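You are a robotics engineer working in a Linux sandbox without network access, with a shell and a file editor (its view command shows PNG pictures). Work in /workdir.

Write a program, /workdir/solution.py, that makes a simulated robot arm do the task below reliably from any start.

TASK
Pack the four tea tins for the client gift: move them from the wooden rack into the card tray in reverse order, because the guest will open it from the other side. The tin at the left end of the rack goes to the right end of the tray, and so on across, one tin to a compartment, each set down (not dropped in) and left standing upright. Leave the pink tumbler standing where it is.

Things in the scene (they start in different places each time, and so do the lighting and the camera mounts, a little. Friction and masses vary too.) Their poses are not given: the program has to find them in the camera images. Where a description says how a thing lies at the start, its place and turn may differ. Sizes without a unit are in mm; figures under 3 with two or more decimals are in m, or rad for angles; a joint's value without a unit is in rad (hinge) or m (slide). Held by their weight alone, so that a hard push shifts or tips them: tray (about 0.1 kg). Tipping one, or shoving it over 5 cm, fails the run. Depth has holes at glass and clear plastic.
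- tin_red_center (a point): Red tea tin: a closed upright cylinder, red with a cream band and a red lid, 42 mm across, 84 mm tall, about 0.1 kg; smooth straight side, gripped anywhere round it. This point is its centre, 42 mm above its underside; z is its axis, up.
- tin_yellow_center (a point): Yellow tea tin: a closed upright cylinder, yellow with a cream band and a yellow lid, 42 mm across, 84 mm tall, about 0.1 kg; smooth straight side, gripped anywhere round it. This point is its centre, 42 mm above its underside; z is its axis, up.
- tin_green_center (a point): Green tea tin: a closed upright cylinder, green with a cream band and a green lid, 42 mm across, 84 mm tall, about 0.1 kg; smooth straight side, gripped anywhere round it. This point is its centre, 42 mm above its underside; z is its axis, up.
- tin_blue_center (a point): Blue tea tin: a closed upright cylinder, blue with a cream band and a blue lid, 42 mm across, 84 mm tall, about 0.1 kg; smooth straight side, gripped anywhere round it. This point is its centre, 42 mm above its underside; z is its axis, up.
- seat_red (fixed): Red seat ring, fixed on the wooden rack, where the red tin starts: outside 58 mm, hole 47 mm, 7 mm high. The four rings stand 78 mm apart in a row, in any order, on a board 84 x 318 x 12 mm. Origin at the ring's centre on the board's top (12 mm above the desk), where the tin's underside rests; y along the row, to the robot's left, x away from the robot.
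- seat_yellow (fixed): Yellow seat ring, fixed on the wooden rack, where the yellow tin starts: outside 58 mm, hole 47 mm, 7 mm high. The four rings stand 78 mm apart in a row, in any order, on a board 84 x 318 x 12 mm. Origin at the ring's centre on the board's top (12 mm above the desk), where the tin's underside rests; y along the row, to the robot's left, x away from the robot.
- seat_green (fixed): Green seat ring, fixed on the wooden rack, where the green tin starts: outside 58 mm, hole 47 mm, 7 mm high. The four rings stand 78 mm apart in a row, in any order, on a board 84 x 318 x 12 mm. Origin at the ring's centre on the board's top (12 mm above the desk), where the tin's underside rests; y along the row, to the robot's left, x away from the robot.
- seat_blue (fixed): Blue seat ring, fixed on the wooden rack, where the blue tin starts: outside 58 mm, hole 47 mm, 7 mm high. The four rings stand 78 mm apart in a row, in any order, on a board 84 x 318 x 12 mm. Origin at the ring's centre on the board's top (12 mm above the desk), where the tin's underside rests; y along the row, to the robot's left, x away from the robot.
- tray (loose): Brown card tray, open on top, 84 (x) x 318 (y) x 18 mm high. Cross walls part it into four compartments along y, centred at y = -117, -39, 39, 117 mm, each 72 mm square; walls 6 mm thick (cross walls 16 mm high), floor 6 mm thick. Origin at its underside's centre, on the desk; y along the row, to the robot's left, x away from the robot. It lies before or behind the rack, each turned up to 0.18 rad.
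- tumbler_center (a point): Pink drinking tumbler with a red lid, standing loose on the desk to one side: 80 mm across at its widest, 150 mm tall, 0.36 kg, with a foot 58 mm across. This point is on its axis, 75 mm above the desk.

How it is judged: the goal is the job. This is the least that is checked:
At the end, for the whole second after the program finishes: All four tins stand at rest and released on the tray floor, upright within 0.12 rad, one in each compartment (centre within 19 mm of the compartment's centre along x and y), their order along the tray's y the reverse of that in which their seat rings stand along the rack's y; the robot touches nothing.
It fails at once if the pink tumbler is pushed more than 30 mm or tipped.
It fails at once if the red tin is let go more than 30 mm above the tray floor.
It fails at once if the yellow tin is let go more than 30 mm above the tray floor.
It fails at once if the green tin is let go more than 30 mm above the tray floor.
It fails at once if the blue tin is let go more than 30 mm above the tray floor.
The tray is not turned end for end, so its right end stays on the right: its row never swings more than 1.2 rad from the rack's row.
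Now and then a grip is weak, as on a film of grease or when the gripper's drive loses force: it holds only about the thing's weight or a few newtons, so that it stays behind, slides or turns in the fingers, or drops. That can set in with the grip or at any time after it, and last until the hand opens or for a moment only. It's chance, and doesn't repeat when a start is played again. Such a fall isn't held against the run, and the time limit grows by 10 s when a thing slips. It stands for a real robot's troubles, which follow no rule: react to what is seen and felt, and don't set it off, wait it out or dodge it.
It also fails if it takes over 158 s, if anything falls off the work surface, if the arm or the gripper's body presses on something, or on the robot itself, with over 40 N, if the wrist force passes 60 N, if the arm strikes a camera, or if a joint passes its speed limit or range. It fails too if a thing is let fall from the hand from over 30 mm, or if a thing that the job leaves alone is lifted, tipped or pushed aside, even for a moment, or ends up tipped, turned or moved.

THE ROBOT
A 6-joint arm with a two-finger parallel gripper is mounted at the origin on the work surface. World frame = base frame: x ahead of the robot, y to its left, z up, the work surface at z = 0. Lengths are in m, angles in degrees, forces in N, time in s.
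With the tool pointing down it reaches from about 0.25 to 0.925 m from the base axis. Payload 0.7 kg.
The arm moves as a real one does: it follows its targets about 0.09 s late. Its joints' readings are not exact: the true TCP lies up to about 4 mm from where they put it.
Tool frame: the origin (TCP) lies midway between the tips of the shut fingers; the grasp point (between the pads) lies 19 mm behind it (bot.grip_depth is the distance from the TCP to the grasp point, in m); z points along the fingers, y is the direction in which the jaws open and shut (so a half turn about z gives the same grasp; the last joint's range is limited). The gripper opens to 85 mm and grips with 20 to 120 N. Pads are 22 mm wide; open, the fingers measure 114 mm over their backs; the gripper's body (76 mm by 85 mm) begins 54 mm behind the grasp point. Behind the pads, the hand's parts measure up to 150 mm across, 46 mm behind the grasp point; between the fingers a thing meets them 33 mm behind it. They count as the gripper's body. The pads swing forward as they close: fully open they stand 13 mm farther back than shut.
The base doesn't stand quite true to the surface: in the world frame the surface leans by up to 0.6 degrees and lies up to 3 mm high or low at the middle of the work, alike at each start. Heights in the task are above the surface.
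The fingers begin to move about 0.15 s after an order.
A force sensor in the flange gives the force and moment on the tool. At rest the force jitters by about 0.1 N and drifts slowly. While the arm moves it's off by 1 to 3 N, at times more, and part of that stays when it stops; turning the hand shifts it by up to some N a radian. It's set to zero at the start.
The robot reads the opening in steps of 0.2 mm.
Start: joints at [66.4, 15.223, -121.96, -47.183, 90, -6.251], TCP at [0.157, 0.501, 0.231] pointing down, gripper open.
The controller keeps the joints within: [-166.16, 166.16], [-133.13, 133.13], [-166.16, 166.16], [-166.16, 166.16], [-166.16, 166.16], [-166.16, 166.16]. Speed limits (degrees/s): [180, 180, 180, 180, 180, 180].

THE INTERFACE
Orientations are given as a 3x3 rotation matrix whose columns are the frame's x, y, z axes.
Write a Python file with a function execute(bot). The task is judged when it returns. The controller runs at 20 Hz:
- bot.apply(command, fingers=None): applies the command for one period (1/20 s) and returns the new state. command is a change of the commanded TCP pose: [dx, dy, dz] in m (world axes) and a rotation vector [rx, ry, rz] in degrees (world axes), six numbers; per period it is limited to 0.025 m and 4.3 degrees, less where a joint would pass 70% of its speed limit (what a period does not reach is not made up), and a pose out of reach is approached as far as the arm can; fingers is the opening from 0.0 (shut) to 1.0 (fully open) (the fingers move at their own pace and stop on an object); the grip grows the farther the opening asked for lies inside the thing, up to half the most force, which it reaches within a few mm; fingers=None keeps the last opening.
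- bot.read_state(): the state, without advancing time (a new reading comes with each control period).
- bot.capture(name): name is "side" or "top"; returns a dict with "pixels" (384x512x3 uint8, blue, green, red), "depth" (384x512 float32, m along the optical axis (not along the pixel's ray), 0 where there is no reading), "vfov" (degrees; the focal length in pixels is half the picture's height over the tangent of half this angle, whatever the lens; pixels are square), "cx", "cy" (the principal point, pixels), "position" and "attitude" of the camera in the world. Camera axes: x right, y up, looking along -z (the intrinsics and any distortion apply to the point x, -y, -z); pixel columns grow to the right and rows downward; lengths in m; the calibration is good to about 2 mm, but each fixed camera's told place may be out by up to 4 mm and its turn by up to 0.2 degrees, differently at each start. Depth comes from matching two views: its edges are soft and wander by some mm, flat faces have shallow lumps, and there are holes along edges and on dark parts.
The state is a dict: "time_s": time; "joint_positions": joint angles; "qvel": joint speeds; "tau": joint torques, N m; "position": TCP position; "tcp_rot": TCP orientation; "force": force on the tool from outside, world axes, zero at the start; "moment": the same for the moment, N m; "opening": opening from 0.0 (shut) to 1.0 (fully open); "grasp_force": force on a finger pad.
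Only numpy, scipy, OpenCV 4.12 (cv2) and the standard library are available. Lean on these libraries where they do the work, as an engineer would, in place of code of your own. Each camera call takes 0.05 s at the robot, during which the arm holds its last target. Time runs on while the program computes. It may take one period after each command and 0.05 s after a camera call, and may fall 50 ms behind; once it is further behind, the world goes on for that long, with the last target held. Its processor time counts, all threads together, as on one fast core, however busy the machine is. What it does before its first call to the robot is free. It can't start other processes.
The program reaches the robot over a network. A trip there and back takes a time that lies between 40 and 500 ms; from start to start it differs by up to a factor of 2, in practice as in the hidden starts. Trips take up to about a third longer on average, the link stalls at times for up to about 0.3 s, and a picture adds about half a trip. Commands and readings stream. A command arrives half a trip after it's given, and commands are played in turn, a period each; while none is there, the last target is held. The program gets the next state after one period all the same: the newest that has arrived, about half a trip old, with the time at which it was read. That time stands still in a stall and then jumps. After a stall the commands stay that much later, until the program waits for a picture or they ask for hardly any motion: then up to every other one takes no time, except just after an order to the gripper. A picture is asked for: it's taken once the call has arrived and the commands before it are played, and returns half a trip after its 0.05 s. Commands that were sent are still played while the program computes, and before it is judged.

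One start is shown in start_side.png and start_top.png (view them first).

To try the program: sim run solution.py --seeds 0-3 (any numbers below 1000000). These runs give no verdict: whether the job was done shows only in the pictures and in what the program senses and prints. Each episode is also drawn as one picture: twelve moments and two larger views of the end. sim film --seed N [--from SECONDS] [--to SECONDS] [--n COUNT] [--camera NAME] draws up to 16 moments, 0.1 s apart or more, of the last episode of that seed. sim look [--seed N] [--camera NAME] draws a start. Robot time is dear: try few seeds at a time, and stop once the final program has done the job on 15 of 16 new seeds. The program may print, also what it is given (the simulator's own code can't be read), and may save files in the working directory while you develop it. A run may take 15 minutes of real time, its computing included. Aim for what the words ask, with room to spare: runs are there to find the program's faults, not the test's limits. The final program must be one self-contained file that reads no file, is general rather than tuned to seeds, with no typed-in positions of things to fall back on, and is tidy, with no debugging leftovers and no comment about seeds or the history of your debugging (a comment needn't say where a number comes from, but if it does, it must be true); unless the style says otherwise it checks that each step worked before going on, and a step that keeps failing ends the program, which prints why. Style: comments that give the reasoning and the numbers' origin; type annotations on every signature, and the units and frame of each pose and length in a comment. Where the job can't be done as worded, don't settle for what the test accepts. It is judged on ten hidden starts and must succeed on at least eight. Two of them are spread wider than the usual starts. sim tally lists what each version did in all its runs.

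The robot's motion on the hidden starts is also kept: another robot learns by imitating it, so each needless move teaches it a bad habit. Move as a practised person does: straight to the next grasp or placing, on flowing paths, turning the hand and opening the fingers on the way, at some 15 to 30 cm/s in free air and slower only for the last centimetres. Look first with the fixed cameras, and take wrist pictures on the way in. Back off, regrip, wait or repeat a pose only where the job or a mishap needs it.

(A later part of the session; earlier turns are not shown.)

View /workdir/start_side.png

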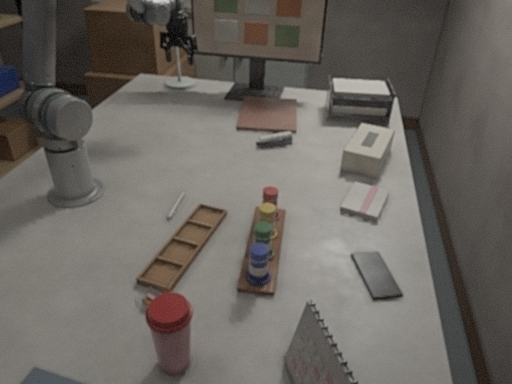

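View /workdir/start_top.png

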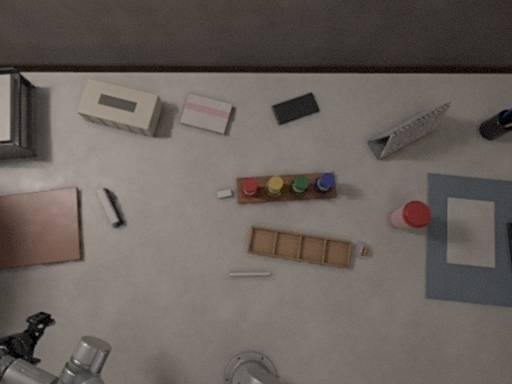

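```bash
cd /workdir; cat > exp1.py <<'E'
import numpy as np, pickle
from scipy.spatial.transform import Rotation as Ro
def execute(bot):
    s=bot.read_state(); L=[]; caps=[]
    st={'p':s['position'].copy(),'R':s['tcp_rot'].copy(),'f':1.0,'tag':''}
    def step(p,R=None,f=None):
        R=st['R'] if R is None else R
        if f is not None: st['f']=f
        s=bot.apply(np.r_[p-st['p'],Ro.from_matrix(R@st['R'].T).as_rotvec(degrees=True)],st['f'])
        st['p']=np.array(p);st['R']=R;L.append(dict(s,cmd=st['p'],f=st['f'],tag=st['tag']));return s
    def go(p,T,R=None,f=None):
        p0=st['p'];R0=st['R'];R=R0 if R is None else R;w=Ro.from_matrix(R@R0.T).as_rotvec();n=int(T*20)
        for i in range(1,n+1):
            u=i/n;u=u*u*(3-2*u);step(p0+(np.array(p)-p0)*u,Ro.from_rotvec(w*u).as_matrix()@R0,f)
    def cap():
        caps.append((st['tag'],bot.capture('top'),bot.capture('side'),bot.read_state()))
    def yaw(a): return np.array([[-np.sin(a),np.cos(a),0],[np.cos(a),np.sin(a),0],[0,0,-1.]]).T
    x,y=.4925,-.045
    go([x,y,.2],3,yaw(-.16),.8);go([x,y,.055],1.2);st['tag']='close';go(st['p'],.3)
    for mm in (46,43,42,41,40,39,38,36,32,40): go(st['p'],.7,f=mm/85)
    st['tag']='lat'
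    for d in (.004,-.004,0): go([x+d,y,.055],1.);go(st['p'],.3)
    st['tag']='press'
    p=st['p'].copy()
    for i in range(30):
        s=step(st['p']-[0,0,.0002])
        if abs(s['force'][2])>38: break
    go(st['p'],.4);st['tag']='lift'
    go([x,y,.12],.7);go(st['p'],.4);cap()
    st['tag']='carry';go([.58,-.12,.12],.8);go(st['p'],.4);cap()
    # stand-in for a toppled tin: lay it on the desk with a tilted hand
    st['tag']='down';go([.58,-.12,.05],1.)
    for i in range(40):
        s=step(st['p']-[0,0,.0005])
        if s['force'][2]>8: break
    go(st['p'],.5);st['tag']='open';go(st['p'],1,f=.8);go([.58,-.12,.25],1.);cap()
    st['tag']='kin'
    R=st['R']
    go([.5,.1,.3],1.5,Ro.from_rotvec([0,.7,0]).as_matrix()@R,0.)
    go([.55,.2,.25],2,Ro.from_rotvec([.7,0,.6]).as_matrix()@R,1.)
    go([.6,.2,.25],2,Ro.from_rotvec([-.3,-.7,-.4]).as_matrix()@R);go(st['p'],.5);cap()
    pickle.dump((L,caps),open('/workdir/data/e1.pkl','wb'))
E
sim run exp1.py --seeds 0; python3 - <<'E'
import pickle,numpy as np
np.set_printoptions(precision=1,suppress=True,linewidth=170)
L,_=pickle.load(open('/workdir/data/e1.pkl','rb'))
for i,s in enumerate(L):
    if (s['tag'] in('','kin') and i%8) or (s['tag'] in('close','lat') and i%2): continue
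    print(i,s['tag'],'%.2f'%s['time_s'],s['cmd']*1e3,s['position']*1e3,s['force'],'%.1f %.1f %.1f'%(s['f']*85,s['opening']*85,s['grasp_force']))
E
```

```text
seed 0: ran (36.08 s)
  peaks (forces smoothed over 0.04 s; joint_speed as a share of its limit): {'wrist_N': 4.23, 'joint_speed': 0.4}
seed 0 drawn, picture: /workdir/pics/film_5_0.png
1 run
0  0.00 [156.7 500.4 230.8] [156.4 500.8 230.8] [0. 0. 0.] 68.0 85.0 0.0
8  0.32 [176.8 467.7 228.9] [156.8 500.2 230.5] [-0.8  0.3  0.5] 68.0 81.5 0.0
16  0.72 [222.1 394.2 224.8] [180.7 461.7 228.9] [-1.5  0.4 -0.8] 68.0 67.9 0.0
24  1.12 [282.8 295.5 219.2] [228.  385.  224.8] [-1.9  1.7 -0.3] 68.0 67.9 0.0
32  1.52 [349.6 187.1 213.1] [289.7 284.7 219.3] [-0.3  2.2 -0.3] 68.0 67.9 0.0
40  1.92 [412.7  84.5 207.3] [356.1 176.1 215.5] [0.8 0.8 0.8] 68.0 67.9 0.0
48  2.32 [462.8   3.3 202.7] [415.1  74.7 208.1] [-1.9  2.1  1.7] 68.0 67.9 0.0
56  2.72 [490.1 -41.  200.2] [464.2  -3.2 204.7] [-1.   2.7 -1.9] 68.0 67.9 0.0
64  3.12 [492.5 -45.  183.7] [490.6 -42.6 201. ] [-0.9  0.3 -0.8] 68.0 67.9 0.0
72  3.52 [492.5 -45.  118.5] [495.1 -45.3 181.1] [-0.9  0.9 -0.6] 68.0 67.9 0.0
80  3.92 [492.5 -45.   61.2] [495.  -45.3 113. ] [-1.   0.9 -1.2] 68.0 67.9 0.0
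84 close 4.12 [492.5 -45.   55. ] [494.8 -45.2  80.2] [-0.2 -0.7 -0.1] 68.0 67.9 0.0
86 close 4.22 [492.5 -45.   55. ] [494.5 -45.2  67.6] [-0.3 -0.5  0.7] 68.0 67.9 0.0
88 close 4.32 [492.5 -45.   55. ] [494.2 -45.1  59. ] [-1.5  0.7 -0.7] 68.0 67.9 0.0
90 close 4.42 [492.5 -45.   55. ] [493.4 -44.9  55.3] [-1.8  0.8 -0.7] 46.0 67.9 0.0
92 close 4.52 [492.5 -45.   55. ] [493.2 -44.9  55.3] [-1.3  0.3  0. ] 46.0 67.9 0.0
94 close 4.62 [492.5 -45.   55. ] [492.9 -44.8  55.2] [-1.6  0.  -0. ] 46.0 67.9 0.0
96 close 4.72 [492.5 -45.   55. ] [492.7 -44.8  55.1] [-1.4  0.4  0.2] 46.0 67.9 0.0
98 close 4.82 [492.5 -45.   55. ] [492.6 -44.8  55.1] [-1.4  0.3 -0.2] 46.0 65.5 0.0
100 close 4.92 [492.5 -45.   55. ] [492.5 -44.7  55.1] [-1.1  0.6  0.1] 46.0 51.2 0.0
102 close 5.02 [492.5 -45.   55. ] [492.5 -44.7  55.1] [-1.6  0.2 -0.1] 46.0 46.0 0.0
104 close 5.12 [492.5 -45.   55. ] [492.5 -44.7  55.1] [-1.6  0.3 -0.1] 43.0 46.0 0.0
106 close 5.22 [492.5 -45.   55. ] [492.4 -44.7  55. ] [-1.5  0.1  0.2] 43.0 46.0 0.0
108 close 5.32 [492.5 -45.   55. ] [492.4 -44.7  55. ] [-1.7  0.1 -0. ] 43.0 46.0 0.0
110 close 5.42 [492.5 -45.   55. ] [492.4 -44.7  55. ] [-1.5  0.3 -0.2] 43.0 46.0 0.0
112 close 5.52 [492.5 -45.   55. ] [492.5 -44.7  55.1] [-1.8 -0.1  0.1] 43.0 43.9 0.0
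114 close 5.62 [492.5 -45.   55. ] [492.5 -44.7  55.1] [-1.6  0.3  0.2] 43.0 43.0 0.0
116 close 5.72 [492.5 -45.   55. ] [492.5 -44.7  55.1] [-1.5  0.5 -0.4] 43.0 43.0 0.0
118 close 5.82 [492.5 -45.   55. ] [492.5 -44.7  55.1] [-1.2  0.4 -0. ] 42.0 43.0 0.0
120 close 5.92 [492.5 -45.   55. ] [492.5 -44.7  55.1] [-1.2  0.3 -0.1] 42.0 43.0 0.0
122 close 6.02 [492.5 -45.   55. ] [492.5 -44.7  55.1] [-1.5  0.4 -0.1] 42.0 43.0 0.0
124 close 6.12 [492.5 -45.   55. ] [492.5 -44.7  55.1] [-1.4  0.2 -0.2] 42.0 43.0 0.0
126 close 6.22 [492.5 -45.   55. ] [492.5 -44.7  55.1] [-1.6  0.1 -0.1] 42.0 42.3 0.0
128 close 6.32 [492.5 -45.   55. ] [492.5 -44.7  55.1] [-1.3  0.1 -0.3] 42.0 42.0 0.0
130 close 6.42 [492.5 -45.   55. ] [492.5 -44.7  55.1] [-1.3  0.3 -0.4] 42.0 42.0 0.0
132 close 6.52 [492.5 -45.   55. ] [492.5 -44.7  55.1] [-1.4  0.1 -0.2] 41.0 42.0 0.0
134 close 6.62 [492.5 -45.   55. ] [492.5 -44.7  55.1] [-1.4  0.5 -0.1] 41.0 42.0 0.0
136 close 6.72 [492.5 -45.   55. ] [492.5 -44.7  55.1] [-1.7  0.  -0.2] 41.0 42.0 0.0
138 close 6.82 [492.5 -45.   55. ] [492.5 -44.7  55.1] [-1.2  0.3 -0.3] 41.0 42.0 0.0
140 close 6.92 [492.5 -45.   55. ] [492.5 -44.7  55.1] [-1.6  0.1 -0.2] 41.0 41.1 0.0
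142 close 7.02 [492.5 -45.   55. ] [492.5 -44.7  55.1] [-1.5  0.3 -0.2] 41.0 41.1 0.0
144 close 7.12 [492.5 -45.   55. ] [492.5 -44.7  55.1] [-1.4  0.1 -0.2] 41.0 41.1 0.0
146 close 7.22 [492.5 -45.   55. ] [492.5 -44.7  55.1] [-1.6  0.1 -0.2] 40.0 41.1 0.0
148 close 7.32 [492.5 -45.   55. ] [492.5 -44.7  55.1] [-1.5  0.1 -0.2] 40.0 41.1 0.0
150 close 7.42 [492.5 -45.   55. ] [492.5 -44.7  55.1] [-1.7  0.3 -0.4] 40.0 41.1 0.0
152 close 7.52 [492.5 -45.   55. ] [492.5 -44.7  55.1] [-1.4  0.1 -0.2] 40.0 41.1 0.0
154 close 7.62 [492.5 -45.   55. ] [492.5 -44.7  55.1] [-1.5  0.3 -0. ] 40.0 40.2 0.0
156 close 7.72 [492.5 -45.   55. ] [492.5 -44.7  55.1] [-1.   0.4 -0.2] 40.0 39.9 0.0
158 close 7.82 [492.5 -45.   55. ] [492.5 -44.7  55.1] [-1.3  0.6 -0.2] 40.0 39.9 0.0
160 close 7.92 [492.5 -45.   55. ] [492.5 -44.7  55.1] [-1.4  0.7 -0.2] 39.0 39.9 0.0
162 close 8.02 [492.5 -45.   55. ] [492.5 -44.7  55.1] [-1.2  0.1  0. ] 39.0 39.9 0.0
164 close 8.12 [492.5 -45.   55. ] [492.5 -44.7  55.1] [-1.4  0.4 -0.2] 39.0 39.9 0.0
166 close 8.22 [492.5 -45.   55. ] [492.5 -44.7  55.1] [-1.4  0.2 -0.1] 39.0 39.9 0.0
168 close 8.32 [492.5 -45.   55. ] [492.5 -44.7  55.1] [-1.2  0.6 -0.2] 39.0 39.2 0.0
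170 close 8.42 [492.5 -45.   55. ] [492.5 -44.7  55.1] [-1.2  0.4 -0.2] 39.0 39.0 0.0
172 close 8.52 [492.5 -45.   55. ] [492.5 -44.7  55.1] [-1.4  0.3 -0.4] 39.0 39.0 0.0
174 close 8.62 [492.5 -45.   55. ] [492.5 -44.7  55.1] [-1.5  0.  -0. ] 38.0 39.0 0.0
176 close 8.72 [492.5 -45.   55. ] [492.5 -44.7  55.1] [-1.2  0.3 -0.1] 38.0 39.0 0.0
178 close 8.82 [492.5 -45.   55. ] [492.5 -44.7  55.1] [-1.5  0.5 -0.4] 38.0 39.0 0.0
180 close 8.92 [492.5 -45.   55. ] [492.5 -44.7  55.1] [-1.4  0.3 -0.2] 38.0 39.0 0.0
182 close 9.02 [492.5 -45.   55. ] [492.5 -44.7  55.1] [-1.2  0.4 -0.1] 38.0 38.3 0.0
184 close 9.12 [492.5 -45.   55. ] [492.5 -44.7  55.1] [-1.4  0.1 -0.4] 38.0 38.1 0.0
186 close 9.22 [492.5 -45.   55. ] [492.5 -44.7  55.1] [-1.4  0.  -0. ] 38.0 38.1 0.0
188 close 9.32 [492.5 -45.   55. ] [492.5 -44.7  55.1] [-1.3  0.2 -0.3] 36.0 38.1 0.0
190 close 9.42 [492.5 -45.   55. ] [492.5 -44.7  55.1] [-1.3  0.3 -0.3] 36.0 38.1 0.0
192 close 9.52 [492.5 -45.   55. ] [492.5 -44.7  55.1] [-1.4  0.1 -0.2] 36.0 38.1 0.0
194 close 9.62 [492.5 -45.   55. ] [492.5 -44.7  55.1] [-1.3  0.2 -0.1] 36.0 38.1 0.0
196 close 9.72 [492.5 -45.   55. ] [492.5 -44.7  55.1] [-1.5  0.2 -0.2] 36.0 36.4 0.0
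198 close 9.82 [492.5 -45.   55. ] [492.5 -44.7  55.1] [-1.2  0.3 -0.2] 36.0 35.9 0.0
200 close 9.92 [492.5 -45.   55. ] [492.5 -44.7  55.1] [-1.3  0.2 -0. ] 36.0 35.9 0.0
202 close 10.02 [492.5 -45.   55. ] [492.5 -44.7  55.1] [-1.6  0.1  0.2] 32.0 35.9 0.0
204 close 10.12 [492.5 -45.   55. ] [492.5 -44.7  55.1] [-1.   0.   0.1] 32.0 35.9 0.0
206 close 10.22 [492.5 -45.   55. ] [492.5 -44.7  55.1] [-1.4  0.  -0. ] 32.0 35.9 0.0
208 close 10.32 [492.5 -45.   55. ] [492.5 -44.7  55.1] [-1.4 -0.  -0.1] 32.0 35.9 0.0
210 close 10.42 [492.5 -45.   55. ] [492.5 -44.7  55.1] [-1.4  0.1  0.2] 32.0 33.6 0.0
212 close 10.52 [492.5 -45.   55. ] [492.5 -44.7  55.1] [-1.3  0.4 -0.1] 32.0 31.9 0.0
214 close 10.62 [492.5 -45.   55. ] [492.5 -44.7  55.1] [-1.4  0.3  0.2] 32.0 31.9 0.0
216 close 10.72 [492.5 -45.   55. ] [492.5 -44.7  55.1] [-1.2  0.3  0.1] 40.0 31.9 0.0
218 close 10.82 [492.5 -45.   55. ] [492.5 -44.7  55.1] [-1.3  0.4 -0.1] 40.0 31.9 0.0
220 close 10.92 [492.5 -45.   55. ] [492.5 -44.7  55.1] [-1.2  0.3  0.1] 40.0 31.9 0.0
222 close 11.02 [492.5 -45.   55. ] [492.5 -44.7  55.1] [-1.2  0.2 -0.1] 40.0 31.9 0.0
224 close 11.12 [492.5 -45.   55. ] [492.5 -44.7  55.1] [-1.6  0.2  0. ] 40.0 34.5 0.0
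226 close 11.22 [492.5 -45.   55. ] [492.5 -44.7  55.1] [-1.6  0.5 -0.5] 40.0 39.9 0.0
228 close 11.32 [492.5 -45.   55. ] [492.5 -44.7  55.1] [-1.6  0.1 -0.2] 40.0 39.9 0.0
230 lat 11.42 [492.5 -45.   55. ] [492.5 -44.7  55.1] [-1.5 -0.1  0. ] 40.0 39.9 0.0
232 lat 11.52 [492.7 -45.   55. ] [492.5 -44.7  55.1] [-1.4  0.3  0.1] 40.0 39.9 0.0
234 lat 11.62 [493.1 -45.   55. ] [492.5 -44.7  55.1] [-1.5  0.3 -0.2] 40.0 39.9 0.0
236 lat 11.72 [493.6 -45.   55. ] [492.5 -44.7  55.1] [-1.5  0.4 -0.1] 40.0 39.9 0.0
238 lat 11.82 [494.2 -45.   55. ] [492.5 -44.7  55.1] [-1.2  0.1 -0.4] 40.0 39.9 0.0
240 lat 11.92 [494.8 -45.   55. ] [492.5 -44.7  55.1] [-1.3  0.2 -0. ] 40.0 39.9 0.0
242 lat 12.02 [495.4 -45.   55. ] [492.5 -44.7  55.1] [-1.4 -0.  -0.5] 40.0 39.9 0.0
244 lat 12.12 [495.9 -45.   55. ] [492.5 -44.7  55.3] [-0.9  0.3  0. ] 40.0 39.9 0.0
246 lat 12.22 [496.3 -45.   55. ] [492.8 -44.7  55.2] [-1.6  0.4 -0.1] 40.0 39.9 0.0
248 lat 12.32 [496.5 -45.   55. ] [494.2 -45.   55.5] [-1.4  1.  -0.4] 40.0 39.9 0.0
250 lat 12.42 [496.5 -45.   55. ] [495.2 -45.3  55.7] [-2.5  0.8 -0.5] 40.0 39.9 0.0
252 lat 12.52 [496.5 -45.   55. ] [495.9 -45.4  55.9] [-1.   0.8 -0.6] 40.0 39.9 0.0
254 lat 12.62 [496.5 -45.   55. ] [496.4 -45.5  56. ] [-1.2  0.7  0. ] 40.0 39.9 0.0
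256 lat 12.72 [496.4 -45.   55. ] [496.6 -45.6  56. ] [-1.4  0.8 -0.6] 40.0 39.9 0.0
258 lat 12.82 [496. -45.  55.] [496.7 -45.6  56. ] [-1.2  0.8 -0.5] 40.0 39.9 0.0
260 lat 12.92 [495.2 -45.   55. ] [496.7 -45.6  56. ] [-1.3  0.6 -0.3] 40.0 39.9 0.0
262 lat 13.02 [494.2 -45.   55. ] [496.7 -45.6  56. ] [-0.8  0.8 -0.1] 40.0 39.9 0.0
264 lat 13.12 [493.1 -45.   55. ] [496.7 -45.5  56. ] [-1.2  0.7 -0.1] 40.0 39.9 0.0
266 lat 13.22 [491.9 -45.   55. ] [496.8 -45.2  56. ] [-1.3  0.4 -0. ] 40.0 39.9 0.0
268 lat 13.32 [490.8 -45.   55. ] [496.9 -45.2  56.1] [-1.2 -0.2 -0.1] 40.0 39.9 0.0
270 lat 13.42 [489.8 -45.   55. ] [495.8 -44.9  56.1] [-1.8  1.2  0.1] 40.0 39.9 0.0
272 lat 13.52 [489. -45.  55.] [493.7 -44.5  55.6] [-1.8  1.3  0.2] 40.0 39.9 0.0
274 lat 13.62 [488.6 -45.   55. ] [492.  -44.2  55.3] [-1.1  0.2 -0.7] 40.0 39.9 0.0
276 lat 13.72 [488.5 -45.   55. ] [490.6 -43.9  55.1] [-1.   0.3 -0.6] 40.0 39.9 0.0
278 lat 13.82 [488.5 -45.   55. ] [489.6 -43.7  55. ] [-0.6 -0.2 -0.2] 40.0 39.9 0.1
280 lat 13.92 [488.5 -45.   55. ] [488.9 -43.5  54.9] [-1.5  0.2  0. ] 40.0 39.9 0.1
282 lat 14.02 [488.5 -45.   55. ] [488.5 -43.4  54.8] [-1.3  0.6  0.3] 40.0 39.9 0.1
284 lat 14.12 [488.7 -45.   55. ] [488.5 -43.4  54.8] [-1.   0.3  0.3] 40.0 39.9 0.1
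286 lat 14.22 [489.1 -45.   55. ] [488.5 -43.4  55. ] [-1.5  0.4 -0. ] 40.0 39.9 0.1
288 lat 14.32 [489.6 -45.   55. ] [488.6 -43.6  55.3] [-1.7  0.7  0.2] 40.0 39.9 0.0
290 lat 14.42 [490.2 -45.   55. ] [488.6 -44.1  55.4] [-1.   0.5  0.1] 40.0 39.9 0.0
292 lat 14.52 [490.8 -45.   55. ] [488.6 -44.3  55.4] [-1.4  0.3 -0. ] 40.0 39.9 0.0
294 lat 14.62 [491.4 -45.   55. ] [488.6 -44.4  55.4] [-1.3  0.  -0.1] 40.0 39.9 0.0
296 lat 14.72 [491.9 -45.   55. ] [488.6 -44.4  55.4] [-1.2 -0.2  0.1] 40.0 39.9 0.0
298 lat 14.82 [492.3 -45.   55. ] [488.9 -44.4  55.3] [-1.5  0.2 -0. ] 40.0 39.9 0.0
300 lat 14.92 [492.5 -45.   55. ] [490.3 -44.7  55.6] [-1.  -0.4 -0.8] 40.0 39.9 0.0
302 lat 15.02 [492.5 -45.   55. ] [491.3 -45.   55.8] [-1.9  0.2 -0.6] 40.0 39.9 0.0
304 lat 15.12 [492.5 -45.   55. ] [492.  -45.1  55.9] [-1.9  0.4  0. ] 40.0 39.9 0.0
306 lat 15.22 [492.5 -45.   55. ] [492.5 -45.2  56. ] [-1.9  0.1 -0. ] 40.0 39.9 0.0
308 press 15.32 [492.5 -45.   54.8] [492.7 -45.3  56. ] [-1.7 -0.2  0.1] 40.0 39.9 0.0
309 press 15.37 [492.5 -45.   54.6] [492.7 -45.3  56. ] [-2.   0.2 -0.3] 40.0 39.9 0.0
310 press 15.42 [492.5 -45.   54.4] [492.7 -45.3  56. ] [-2.4 -0.1 -0.1] 40.0 39.9 0.0
311 press 15.47 [492.5 -45.   54.2] [492.7 -45.3  56. ] [-1.8 -0.1 -0.2] 40.0 39.9 0.0
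312 press 15.52 [492.5 -45.   54. ] [492.7 -45.3  56. ] [-2.2 -0.4 -0.1] 40.0 39.9 0.0
313 press 15.57 [492.5 -45.   53.8] [492.8 -45.3  56. ] [-1.8 -0.  -0.2] 40.0 39.9 0.0
314 press 15.62 [492.5 -45.   53.6] [492.8 -45.3  56. ] [-1.7 -0.2  0. ] 40.0 39.9 0.0
315 press 15.67 [492.5 -45.   53.4] [492.8 -45.3  56. ] [-1.8 -0.1 -0.3] 40.0 39.9 0.0
316 press 15.72 [492.5 -45.   53.2] [492.8 -45.3  56. ] [-1.6  0.  -0.2] 40.0 39.9 0.0
317 press 15.77 [492.5 -45.   53. ] [492.8 -45.3  56. ] [-1.7 -0.2  0.1] 40.0 39.9 0.0
318 press 15.82 [492.5 -45.   52.8] [492.7 -45.3  56. ] [-1.7 -0.2  0.1] 40.0 39.9 0.0
319 press 15.87 [492.5 -45.   52.6] [492.6 -45.2  55.6] [-1.8  0.7 -0.1] 40.0 39.9 0.0
320 press 15.92 [492.5 -45.   52.4] [492.4 -45.2  55.1] [-1.7  0.7 -0.4] 40.0 39.9 0.0
321 press 15.97 [492.5 -45.   52.2] [492.5 -45.3  54.7] [-1.4  1.  -0.3] 40.0 39.9 0.0
322 press 16.02 [492.5 -45.   52. ] [492.5 -45.3  54.4] [-1.8  0.7 -0. ] 40.0 39.9 0.0
323 press 16.07 [492.5 -45.   51.8] [492.5 -45.3  54. ] [-1.2  0.4 -0.2] 40.0 39.9 0.0
324 press 16.12 [492.5 -45.   51.6] [492.6 -45.3  53.7] [-1.5  0.8  0. ] 40.0 39.9 0.0
325 press 16.17 [492.5 -45.   51.4] [492.6 -45.3  53.5] [-1.5  0.5 -0.1] 40.0 39.9 0.0
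326 press 16.22 [492.5 -45.   51.2] [492.6 -45.3  53.2] [-1.6  0.4  0.2] 40.0 39.9 0.0
327 press 16.27 [492.5 -45.   51. ] [492.6 -45.3  53. ] [-1.5 -0.   0.5] 40.0 39.9 0.0
328 press 16.32 [492.5 -45.   50.8] [492.7 -45.3  52.8] [-2.   0.4  0.4] 40.0 39.9 0.0
329 press 16.37 [492.5 -45.   50.6] [492.7 -45.3  52.6] [-2.1 -0.2  0.6] 40.0 39.9 0.0
330 press 16.42 [492.5 -45.   50.4] [492.7 -45.3  52.4] [-2.  -0.4  0.3] 40.0 39.9 0.0
331 press 16.47 [492.5 -45.   50.2] [492.7 -45.3  52.2] [-1.8  0.   0.3] 40.0 39.9 0.0
332 press 16.52 [492.5 -45.   50. ] [492.8 -45.3  52. ] [-1.5  0.4  0.4] 40.0 39.9 0.0
333 press 16.57 [492.5 -45.   49.8] [492.8 -45.3  51.8] [-1.1  0.5  0.1] 40.0 39.9 0.0
334 press 16.62 [492.5 -45.   49.6] [492.8 -45.3  51.6] [-1.4  0.1  0.2] 40.0 39.9 0.0
335 press 16.67 [492.5 -45.   49.4] [492.8 -45.3  51.4] [-1.5  0.4  0.4] 40.0 39.9 0.0
336 press 16.72 [492.5 -45.   49.2] [492.9 -45.4  51.3] [-1.8  0.8  0.7] 40.0 39.9 0.0
337 press 16.77 [492.5 -45.   49. ] [492.9 -45.2  51.1] [-1.9 -0.1  1. ] 40.0 39.9 0.0
338 press 16.82 [492.5 -45.   49. ] [493.  -45.1  51. ] [-1.4 -0.1  1.5] 40.0 39.9 0.0
339 press 16.87 [492.5 -45.   49. ] [493.1 -45.   50.9] [-1.4 -0.3  2.6] 40.0 39.9 0.0
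340 press 16.92 [492.5 -45.   49. ] [493.2 -44.9  50.8] [-1.6 -0.8  3.6] 40.0 39.9 0.0
341 press 16.97 [492.5 -45.   49. ] [493.2 -44.9  50.7] [-2.2 -1.4  4.4] 40.0 39.9 0.0
342 press 17.02 [492.5 -45.   49. ] [493.1 -44.8  50.2] [-0.9 -0.3  0.6] 40.0 39.9 0.0
343 press 17.07 [492.5 -45.   49. ] [492.9 -44.7  49.8] [-1.1 -0.2  0.5] 40.0 39.9 0.0
344 press 17.12 [492.5 -45.   49. ] [492.7 -44.7  49.4] [-1.1  0.3  0.8] 40.0 39.9 0.0
345 press 17.17 [492.5 -45.   49. ] [492.8 -44.7  49.4] [-1.4  0.   0.8] 40.0 39.9 0.0
346 lift 17.22 [492.5 -45.   50. ] [492.8 -44.7  49.4] [-1.3  0.1  0.3] 40.0 39.9 0.0
347 lift 17.27 [492.5 -45.   52.9] [492.8 -44.7  49.4] [-1.3  0.2  0.2] 40.0 39.9 0.0
348 lift 17.32 [492.5 -45.   57.4] [492.9 -44.7  49.4] [-1.1 -0.1  0.2] 40.0 39.9 0.0
349 lift 17.37 [492.5 -45.   63.1] [492.9 -44.7  49.4] [-1.4 -0.   0.2] 40.0 39.9 0.0
350 lift 17.42 [492.5 -45.   69.7] [492.9 -44.7  49.4] [-1.4 -0.1 -0. ] 40.0 39.9 0.0
351 lift 17.47 [492.5 -45.   76.9] [492.9 -44.7  49.4] [-1.3 -0.5  0.3] 40.0 39.9 0.0
352 lift 17.52 [492.5 -45.   84.5] [492.9 -44.7  49.4] [-1.5 -0.2  0.4] 40.0 39.9 0.0
353 lift 17.57 [492.5 -45.   92.1] [492.8 -44.7  49.5] [-1.2  0.5 -1.2] 40.0 39.9 0.0
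354 lift 17.62 [492.5 -45.   99.3] [492.  -44.5  50.5] [-1.1  0.5 -1.7] 40.0 39.9 0.0
355 lift 17.67 [492.5 -45.  105.9] [491.2 -44.4  53.7] [-2.4  0.8 -1.3] 40.0 39.9 0.0
356 lift 17.72 [492.5 -45.  111.6] [490.7 -44.3  59.1] [-2.9  1.7 -1.2] 40.0 39.9 0.0
357 lift 17.77 [492.5 -45.  116.1] [490.2 -44.1  65.5] [-2.1  0.4 -2. ] 40.0 39.9 0.0
358 lift 17.82 [492.5 -45.  119. ] [490.1 -44.1  72.7] [-1.3 -0.1 -0.8] 40.0 39.9 0.0
359 lift 17.87 [492.5 -45.  120. ] [490.3 -44.2  80.4] [-0.8  1.  -1. ] 40.0 39.9 0.0
360 lift 17.92 [492.5 -45.  120. ] [490.5 -44.2  88.2] [-0.8  1.9 -0.4] 40.0 39.9 0.0
361 lift 17.97 [492.5 -45.  120. ] [490.7 -44.3  95.7] [-1.2  1.7  0.7] 40.0 39.9 0.0
362 lift 18.02 [492.5 -45.  120. ] [490.9 -44.3 102.7] [-2.3  0.8 -1. ] 40.0 39.9 0.0
363 lift 18.07 [492.5 -45.  120. ] [491.1 -44.3 108.8] [-1.6  1.8 -0.1] 40.0 39.9 0.0
364 lift 18.12 [492.5 -45.  120. ] [491.3 -44.4 113.7] [-0.9  0.8 -0.8] 40.0 39.9 0.0
365 lift 18.17 [492.5 -45.  120. ] [491.5 -44.4 117.2] [-1.3  0.2 -1.1] 40.0 39.9 0.0
366 lift 18.22 [492.5 -45.  120. ] [491.8 -44.5 119.2] [-2.3 -0.8 -0.4] 40.0 39.9 0.0
367 lift 18.27 [492.5 -45.  120. ] [491.9 -44.5 119.7] [-1.9  0.1 -0.7] 40.0 39.9 0.0
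368 carry 19.23 [493.5 -45.8 120. ] [492.6 -44.7 120.5] [-0.9 -0.3 -0.5] 40.0 39.9 0.0
369 carry 19.27 [496.3 -48.2 120. ] [492.6 -44.7 120.5] [-1.1 -0.1 -0.7] 40.0 39.9 0.0
370 carry 19.32 [500.6 -51.9 120. ] [492.6 -44.7 120.5] [-1.   0.1 -0.9] 40.0 39.9 0.0
371 carry 19.38 [506.2 -56.7 120. ] [492.6 -44.7 120.5] [-1.2 -0.1 -0.8] 40.0 39.9 0.0
372 carry 19.43 [512.8 -62.4 120. ] [492.7 -44.7 120.5] [-1.  -0.1 -0.7] 40.0 39.9 0.0
373 carry 19.48 [520.2 -68.7 120. ] [492.6 -44.7 120.5] [-1.1 -0.2 -1. ] 40.0 39.9 0.0
374 carry 19.52 [528.1 -75.5 120. ] [492.8 -44.7 120.6] [-1.1 -0.4 -0.8] 40.0 39.9 0.0
375 carry 19.57 [536.2 -82.5 120. ] [493.8 -44.9 121. ] [-1.1  0.6 -0.5] 40.0 39.9 0.0
376 carry 19.62 [544.4 -89.5 120. ] [496.5 -45.8 122.1] [-2.4  2.  -0.4] 40.0 39.9 0.0
377 carry 19.68 [552.3 -96.3 120. ] [501.1 -48.6 123.3] [-2.8  1.5 -1. ] 40.0 39.9 0.0
378 carry 19.73 [ 559.7 -102.6  120. ] [506.8 -53.1 123.9] [-2.9  1.4  0.3] 40.0 39.9 0.0
379 carry 19.77 [ 566.3 -108.3  120. ] [513.2 -58.6 124. ] [-1.8  0.9 -0. ] 40.0 39.9 0.0
380 carry 19.82 [ 571.9 -113.1  120. ] [520.4 -64.8 124. ] [-2.7  0.3 -1.3] 40.0 39.9 0.0
381 carry 19.88 [ 576.2 -116.8  120. ] [528.2 -71.5 124. ] [-3.6 -0.5 -1.7] 40.0 39.9 0.0
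382 carry 19.93 [ 579.  -119.2  120. ] [536.3 -78.5 124. ] [-2.6  0.2  0.4] 40.0 39.9 0.0
383 carry 19.98 [ 580. -120.  120.] [544.5 -85.5 124. ] [-1.3 -0.9 -0.1] 40.0 39.9 0.0
384 carry 20.02 [ 580. -120.  120.] [552.4 -92.3 124.1] [-1.1 -0.  -0.2] 40.0 39.9 0.0
385 carry 20.07 [ 580. -120.  120.] [559.9 -98.7 124.1] [-0.5  1.  -1.6] 40.0 39.9 0.0
386 carry 20.12 [ 580. -120.  120.] [ 566.7 -104.6  124.1] [-1.  -0.7  0.3] 40.0 39.9 0.0
387 carry 20.18 [ 580. -120.  120.] [ 572.5 -109.6  124.1] [-1.1 -0.6  0.8] 40.0 39.9 0.0
388 carry 20.23 [ 580. -120.  120.] [ 577.  -113.5  124. ] [-2.3  0.2 -0.5] 40.0 39.9 0.0
389 carry 20.27 [ 580. -120.  120.] [ 579.9 -116.3  123.8] [-0.5 -0.9 -0.4] 40.0 39.9 0.0
390 carry 20.32 [ 580. -120.  120.] [ 581.1 -117.8  123.2] [-0.6  0.4 -0.1] 40.0 39.9 0.0
391 carry 20.38 [ 580. -120.  120.] [ 581.  -118.3  122.5] [-1.2 -0.3 -0.2] 40.0 39.9 0.0
392 down 21.32 [ 580.  -120.   119.5] [ 580.2 -119.8  120.6] [-1.   0.6 -0.1] 40.0 39.9 0.0
393 down 21.38 [ 580. -120.  118.] [ 580.2 -119.8  120.6] [-1.3  0.7  0.6] 40.0 39.9 0.0
394 down 21.43 [ 580.  -120.   115.7] [ 580.2 -119.8  120.6] [-1.1  1.   0.2] 40.0 39.9 0.0
395 down 21.48 [ 580.  -120.   112.7] [ 580.2 -119.8  120.6] [-1.3  0.9  0.3] 40.0 39.9 0.0
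396 down 21.52 [ 580.  -120.   109.1] [ 580.2 -119.8  120.6] [-1.1  1.1  0.2] 40.0 39.9 0.0
397 down 21.57 [ 580.  -120.   104.9] [ 580.2 -119.8  120.6] [-1.1  0.9  0.2] 40.0 39.9 0.0
398 down 21.62 [ 580.  -120.   100.3] [ 580.2 -119.8  120.4] [-1.3  0.7  0.2] 40.0 39.9 0.0
399 down 21.68 [ 580.  -120.    95.4] [ 580.  -119.7  119.8] [-1.4  0.9 -0. ] 40.0 39.9 0.0
400 down 21.73 [ 580.  -120.    90.2] [ 580.2 -119.8  118.5] [-1.4  0.7  0.7] 40.0 39.9 0.0
401 down 21.77 [ 580. -120.   85.] [ 581.  -120.   116.9] [-0.9  1.4  0.4] 40.0 39.9 0.0
402 down 21.82 [ 580.  -120.    79.8] [ 581.9 -120.3  114.5] [-0.1  0.2  0.6] 40.0 39.9 0.0
403 down 21.88 [ 580.  -120.    74.6] [ 582.2 -120.4  111. ] [-1.3 -0.6  0.9] 40.0 39.9 0.0
404 down 21.93 [ 580.  -120.    69.7] [ 581.9 -120.3  106.5] [-0.7  1.5  2.3] 40.0 39.9 0.0
405 down 21.98 [ 580.  -120.    65.1] [ 581.4 -120.1  101.4] [-2.1  0.1  1.2] 40.0 39.9 0.0
406 down 22.02 [ 580.  -120.    60.9] [ 581.  -120.    96.1] [-1.7  0.7  0.6] 40.0 39.9 0.0
407 down 22.07 [ 580.  -120.    57.3] [ 580.6 -119.9   91. ] [-1.2 -0.1  0.8] 40.0 39.9 0.0
408 down 22.12 [ 580.  -120.    54.3] [ 580.5 -119.9   86. ] [-1.  -0.4  0.4] 40.0 39.9 0.0
409 down 22.18 [ 580. -120.   52.] [ 580.5 -119.8   80.9] [-1.3  0.3 -0.2] 40.0 39.9 0.0
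410 down 22.23 [ 580.  -120.    50.5] [ 580.3 -119.8   75.7] [-1.   0.4  0.1] 40.0 39.9 0.0
411 down 22.27 [ 580. -120.   50.] [ 580.2 -119.8   70.7] [-1.7  0.5  0.4] 40.0 39.9 0.0
412 down 22.32 [ 580.  -120.    49.5] [ 580.1 -119.7   65.9] [-0.7  0.9 -0.5] 40.0 39.9 0.0
413 down 22.38 [ 580. -120.   49.] [ 580.  -119.7   61.6] [-1.3  2.   0.3] 40.0 39.9 0.0
414 down 22.43 [ 580.  -120.    48.5] [ 579.9 -119.7   57.8] [-0.8  0.9  0.1] 40.0 39.9 0.0
415 down 22.48 [ 580. -120.   48.] [ 579.9 -119.7   54.7] [-1.3  0.2 -0.3] 40.0 39.9 0.0
416 down 22.52 [ 580.  -120.    47.5] [ 579.9 -119.7   52.3] [-1.   0.6 -0.1] 40.0 39.9 0.0
417 down 22.57 [ 580. -120.   47.] [ 579.8 -119.7   50.7] [-1.6  0.4  0.3] 40.0 39.9 0.0
418 down 22.62 [ 580.  -120.    46.5] [ 579.9 -119.7   50. ] [-1.6 -0.1 -0.3] 40.0 39.9 0.0
419 down 22.68 [ 580. -120.   46.] [ 580.1 -119.7   49.8] [-1.5 -0.4 -0.3] 40.0 39.9 0.0
420 down 22.73 [ 580.  -120.    45.5] [ 580.2 -119.8   49.6] [-1.4 -0.1 -0.4] 40.0 39.9 0.0
421 down 22.77 [ 580. -120.   45.] [ 580.3 -119.8   49.4] [-1.1  0.2 -0.3] 40.0 39.9 0.0
422 down 22.82 [ 580.  -120.    44.5] [ 580.3 -119.8   49. ] [-1.   1.6 -0.2] 40.0 39.9 0.0
423 down 22.88 [ 580. -120.   44.] [ 580.4 -119.8   48.5] [-1.3  1.5  0.3] 40.0 39.9 0.0
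424 down 22.93 [ 580.  -120.    43.5] [ 580.4 -119.8   47.9] [-1.3  0.8  0.6] 40.0 39.9 0.0
425 down 22.98 [ 580. -120.   43.] [ 580.3 -119.8   47.4] [-1.5  0.3  0.3] 40.0 39.9 0.0
426 down 23.02 [ 580.  -120.    42.5] [ 580.3 -119.8   46.8] [-1.7  0.   0.5] 40.0 39.9 0.0
427 down 23.07 [ 580. -120.   42.] [ 580.3 -119.8   46.3] [-1.3 -0.7  0.9] 40.0 39.9 0.0
428 down 23.12 [ 580.  -120.    41.5] [ 580.3 -119.8   45.8] [-1.7 -0.   1. ] 40.0 39.9 0.0
429 down 23.18 [ 580. -120.   41.] [ 580.3 -119.8   45.2] [-1.8  0.5 -0.2] 40.0 39.9 0.0
430 down 23.23 [ 580.  -120.    40.5] [ 580.1 -119.7   44.6] [-2.3  1.2  0.6] 40.0 39.9 0.0
431 down 23.27 [ 580. -120.   40.] [ 580.  -119.7   44. ] [-1.8  0.8 -0.2] 40.0 39.9 0.0
432 down 23.32 [ 580.  -120.    39.5] [ 580.  -119.7   43.5] [-1.4  0.8  0.1] 40.0 39.9 0.0
433 down 23.38 [ 580. -120.   39.] [ 580.  -119.7   43. ] [-1.4  0.8  0.1] 40.0 39.9 0.0
434 down 23.43 [ 580.  -120.    38.5] [ 580.  -119.7   42.5] [-1.1  0.6  0.4] 40.0 39.9 0.0
435 down 23.48 [ 580. -120.   38.] [ 580.  -119.7   42. ] [-1.3  0.4  0.3] 40.0 39.9 0.0
436 down 23.52 [ 580.  -120.    37.5] [ 580.  -119.7   41.5] [-1.2  0.8  0.2] 40.0 39.9 0.0
437 down 23.57 [ 580. -120.   37.] [ 580.  -119.7   41. ] [-0.8  0.1  0.2] 40.0 39.9 0.0
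438 down 23.62 [ 580.  -120.    36.5] [ 580.  -119.7   40.5] [-1.  -0.3 -0.2] 40.0 39.9 0.0
439 down 23.68 [ 580. -120.   36.] [ 580.  -119.7   40. ] [-2.4 -0.3  0.5] 40.0 39.9 0.0
440 down 23.73 [ 580.  -120.    35.5] [ 580.  -119.7   39.5] [-1.7 -0.2  0.5] 40.0 39.9 0.0
441 down 23.77 [ 580. -120.   35.] [ 580.  -119.7   39. ] [-1.4  0.4  0.6] 40.0 39.9 0.0
442 down 23.82 [ 580.  -120.    34.5] [ 580.  -119.7   38.5] [-0.6  0.4  0.4] 40.0 39.9 0.0
443 down 23.88 [ 580. -120.   34.] [ 580.  -119.7   38. ] [-1.3  0.2  0.9] 40.0 39.9 0.0
444 down 23.93 [ 580.  -120.    33.5] [ 580.  -119.7   37.5] [-1.   0.2 -0.3] 40.0 39.9 0.0
445 down 23.98 [ 580. -120.   33.] [ 580.  -119.7   37. ] [-1.5  0.2 -0.5] 40.0 39.9 0.0
446 down 24.02 [ 580.  -120.    32.5] [ 580.  -119.7   36.5] [-1.2  0.9 -0.5] 40.0 39.9 0.0
447 down 24.07 [ 580. -120.   32.] [ 580.  -119.7   36. ] [-0.8  0.7 -1.4] 40.0 39.9 0.0
448 down 24.12 [ 580.  -120.    31.5] [ 580.  -119.7   35.5] [-0.7  0.4 -0.4] 40.0 39.9 0.0
449 down 24.18 [ 580. -120.   31.] [ 580.  -119.7   35. ] [-1.   0.3  0.3] 40.0 39.9 0.0
450 down 24.23 [ 580.  -120.    30.5] [ 580.  -119.7   34.5] [-0.2  0.1  0.8] 40.0 39.9 0.0
451 down 24.27 [ 580. -120.   30.] [ 580.  -119.7   34. ] [-0.6  0.1  0.3] 40.0 39.9 0.0
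452 down 24.32 [ 580. -120.   30.] [ 579.9 -119.7   33.5] [-1.1 -0.2  1.2] 40.0 39.9 0.0
453 down 24.38 [ 580. -120.   30.] [ 579.9 -119.7   33. ] [-1.   0.   0.7] 40.0 39.9 0.0
454 down 24.43 [ 580. -120.   30.] [ 579.9 -119.6   32.5] [-1.2 -0.3  1.1] 40.0 39.9 0.0
455 down 24.48 [ 580. -120.   30.] [ 579.9 -119.6   32. ] [-2.1  0.1  0.4] 40.0 39.9 0.0
456 down 24.52 [ 580. -120.   30.] [ 579.9 -119.6   31.5] [-1.9  0.4  0.6] 40.0 39.9 0.0
457 down 24.57 [ 580. -120.   30.] [ 579.9 -119.6   31. ] [-1.   1.   0.4] 40.0 39.9 0.0
458 down 24.62 [ 580. -120.   30.] [ 579.9 -119.6   30.5] [-0.9  0.8  0.6] 40.0 39.9 0.0
459 down 24.68 [ 580. -120.   30.] [ 579.8 -119.6   30.3] [-1.5  0.9  0.7] 40.0 39.9 0.0
460 down 24.73 [ 580. -120.   30.] [ 579.8 -119.6   30.2] [-2.5  1.1  0.6] 40.0 39.9 0.0
461 down 24.77 [ 580. -120.   30.] [ 579.8 -119.6   30.2] [-2.2  1.1  0.7] 40.0 39.9 0.0
462 open 24.82 [ 580. -120.   30.] [ 579.8 -119.6   30.2] [-1.9  1.1  0.4] 68.0 39.9 0.0
463 open 24.88 [ 580. -120.   30.] [ 579.8 -119.6   30.2] [-2.1  1.   0.5] 68.0 39.9 0.0
464 open 24.93 [ 580. -120.   30.] [ 579.8 -119.6   30.3] [-2.1  1.1  0.6] 68.0 39.9 0.0
465 open 24.98 [ 580. -120.   30.] [ 579.8 -119.6   30.2] [-1.7  0.8  0.6] 68.0 39.9 0.0
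466 open 25.02 [ 580. -120.   30.] [ 579.8 -119.6   30.3] [-1.9  1.   0.5] 68.0 39.9 0.0
467 open 25.07 [ 580. -120.   30.] [ 579.8 -119.6   30.2] [-2.   0.8  0.6] 68.0 39.9 0.0
468 open 25.12 [ 580. -120.   30.] [ 579.8 -119.6   30.3] [-2.   0.8  0.6] 68.0 39.9 0.0
469 open 25.18 [ 580. -120.   30.] [ 579.8 -119.6   30.3] [-2.1  0.8  0.5] 68.0 39.9 0.0
470 open 25.23 [ 580. -120.   30.] [ 579.8 -119.6   30.3] [-1.9  0.9  0.5] 68.0 42.5 0.0
471 open 25.27 [ 580. -120.   30.] [ 579.8 -119.6   30.2] [-2.1  1.   0.7] 68.0 49.6 0.0
472 open 25.32 [ 580. -120.   30.] [ 579.8 -119.6   30.3] [-2.1  1.2  0.6] 68.0 56.8 0.0
473 open 25.38 [ 580. -120.   30.] [ 579.8 -119.6   30.2] [-1.9  0.9  0.6] 68.0 64.1 0.0
474 open 25.43 [ 580. -120.   30.] [ 579.8 -119.6   30.2] [-2.1  0.9  0.2] 68.0 67.9 0.0
475 open 25.48 [ 580. -120.   30.] [ 579.8 -119.6   30.3] [-1.8  1.2  0.3] 68.0 67.9 0.0
476 open 25.52 [ 580. -120.   30.] [ 579.8 -119.6   30.2] [-1.9  1.   0.4] 68.0 67.9 0.0
477 open 25.57 [ 580. -120.   30.] [ 579.8 -119.6   30.2] [-2.1  1.   0.7] 68.0 67.9 0.0
478 open 25.62 [ 580. -120.   30.] [ 579.8 -119.6   30.2] [-2.   0.7  0.7] 68.0 67.9 0.0
479 open 25.68 [ 580. -120.   30.] [ 579.8 -119.6   30.2] [-2.   0.9  0.6] 68.0 67.9 0.0
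480 open 25.73 [ 580. -120.   30.] [ 579.8 -119.6   30.2] [-2.1  0.8  0.9] 68.0 67.9 0.0
481 open 25.77 [ 580. -120.   30.] [ 579.8 -119.6   30.3] [-1.9  1.   0.7] 68.0 67.9 0.0
482 open 25.82 [ 580.  -120.    31.6] [ 579.8 -119.6   30.3] [-2.2  0.8  0.5] 68.0 67.9 0.0
483 open 25.88 [ 580.  -120.    36.2] [ 579.8 -119.6   30.3] [-2.1  1.2  1. ] 68.0 67.9 0.0
484 open 25.93 [ 580.  -120.    43.4] [ 579.8 -119.6   30.3] [-2.   0.7  0.9] 68.0 67.9 0.0
485 open 25.98 [ 580.  -120.    52.9] [ 579.8 -119.6   30.2] [-2.4  0.9  0.8] 68.0 67.9 0.0
486 open 26.02 [ 580.  -120.    64.4] [ 579.8 -119.6   30.2] [-2.3  1.   0.7] 68.0 67.9 0.0
487 open 26.07 [ 580.  -120.    77.5] [ 579.8 -119.6   30.2] [-1.8  0.8  0.6] 68.0 67.9 0.0
488 open 26.12 [ 580. -120.   92.] [ 579.8 -119.6   30.3] [-1.9  0.9  0.6] 68.0 67.9 0.0
489 open 26.18 [ 580.  -120.   107.4] [ 579.7 -119.6   30.5] [-1.7  0.8 -0.4] 68.0 67.9 0.0
490 open 26.23 [ 580.  -120.   123.6] [ 579.  -119.3   32.8] [-2.   0.2 -1.4] 68.0 67.9 0.0
491 open 26.27 [ 580. -120.  140.] [ 578.5 -119.2   38.6] [-2.3  0.7 -1.8] 68.0 67.9 0.0
492 open 26.32 [ 580.  -120.   156.4] [ 578.3 -119.1   47.4] [-1.5 -0.  -1.6] 68.0 67.9 0.0
493 open 26.38 [ 580.  -120.   172.6] [ 577.8 -119.    58.2] [-0.7 -2.1 -0.5] 68.0 67.9 0.0
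494 open 26.43 [ 580. -120.  188.] [ 577.5 -118.9   70.9] [-0.2 -1.  -1.4] 68.0 67.9 0.0
495 open 26.48 [ 580.  -120.   202.5] [ 577.7 -118.9   85.2] [-1.8 -0.2 -0.9] 68.0 67.9 0.0
496 open 26.52 [ 580.  -120.   215.6] [ 578.  -119.   100.6] [-1.2  2.2 -2.5] 68.0 67.9 0.0
497 open 26.57 [ 580.  -120.   227.1] [ 578.3 -119.1  116.8] [-1.  -0.4 -0.7] 68.0 67.9 0.0
498 open 26.62 [ 580.  -120.   236.6] [ 578.5 -119.2  133.4] [-3.2  1.6  0.1] 68.0 67.9 0.0
499 open 26.68 [ 580.  -120.   243.8] [ 578.7 -119.3  150.1] [-2.1  2.1 -0.3] 68.0 67.9 0.0
500 open 26.73 [ 580.  -120.   248.4] [ 578.9 -119.3  166.5] [-2.5 -1.  -0.2] 68.0 67.9 0.0
501 open 26.77 [ 580. -120.  250.] [ 579.1 -119.4  182.3] [-2.7 -0.7 -0.8] 68.0 67.9 0.0
504 kin 27.86 [ 577.8 -113.8  251.4] [ 580.1 -119.7  250.4] [-1.6  0.2 -0.5] 0.0 67.9 0.0
512 kin 28.26 [555.6 -53.  265.2] [ 575.3 -113.4  252.2] [-2.9 -0.4 -0.4] 0.0 50.0 0.0
520 kin 28.66 [524.4  33.  284.8] [552.1 -47.7 267.7] [-1.3 -0.7  1. ] 0.0 0.0 0.0
528 kin 29.06 [502.2  93.8 298.6] [521.4  37.7 291.5] [-1.4  1.1  1.4] 0.0 0.0 0.0
536 kin 29.46 [502.1 104.3 297.9] [501.8  93.3 303.6] [-2.2  0.8 -0.3] 85.0 0.0 0.0
544 kin 29.86 [512.4 124.8 287.6] [504.3 105.5 296.1] [-2.   0.9  0.1] 85.0 31.9 0.0
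552 kin 30.15 [526.9 153.7 273.1] [511.5 121.4 288.7] [-3.7 -0.3  1.7] 85.0 74.2 0.0
560 kin 30.66 [540.7 181.5 259.3] [524.2 149.8 276.5] [-3.8 -0.9  3.4] 85.0 85.0 0.0
568 kin 31.06 [549.2 198.4 250.8] [538.  178.2 265.2] [-5.1 -1.3  4.1] 85.0 85.0 0.0
576 kin 31.46 [552.1 200.  250. ] [547.9 198.2 255.8] [-6.6 -1.4  5.7] 85.0 85.0 0.0
584 kin 31.86 [562.4 200.  250. ] [552.  199.8 249.8] [-5.3 -1.2  4.8] 85.0 85.0 0.0
592 kin 32.26 [576.9 200.  250. ] [561.7 196.  247.5] [-3.9 -0.3  2.1] 85.0 85.0 0.0
600 kin 32.66 [590.7 200.  250. ] [575.4 195.8 251.4] [-1.8 -0.7  0.9] 85.0 85.0 0.0
608 kin 33.06 [599.2 200.  250. ] [586.6 195.2 248. ] [-0.4  0.1  0.6] 85.0 85.0 0.0
616 kin 33.46 [600. 200. 250.] [597.2 195.7 248.9] [ 1.7  0.5 -1.3] 85.0 85.0 0.0
```

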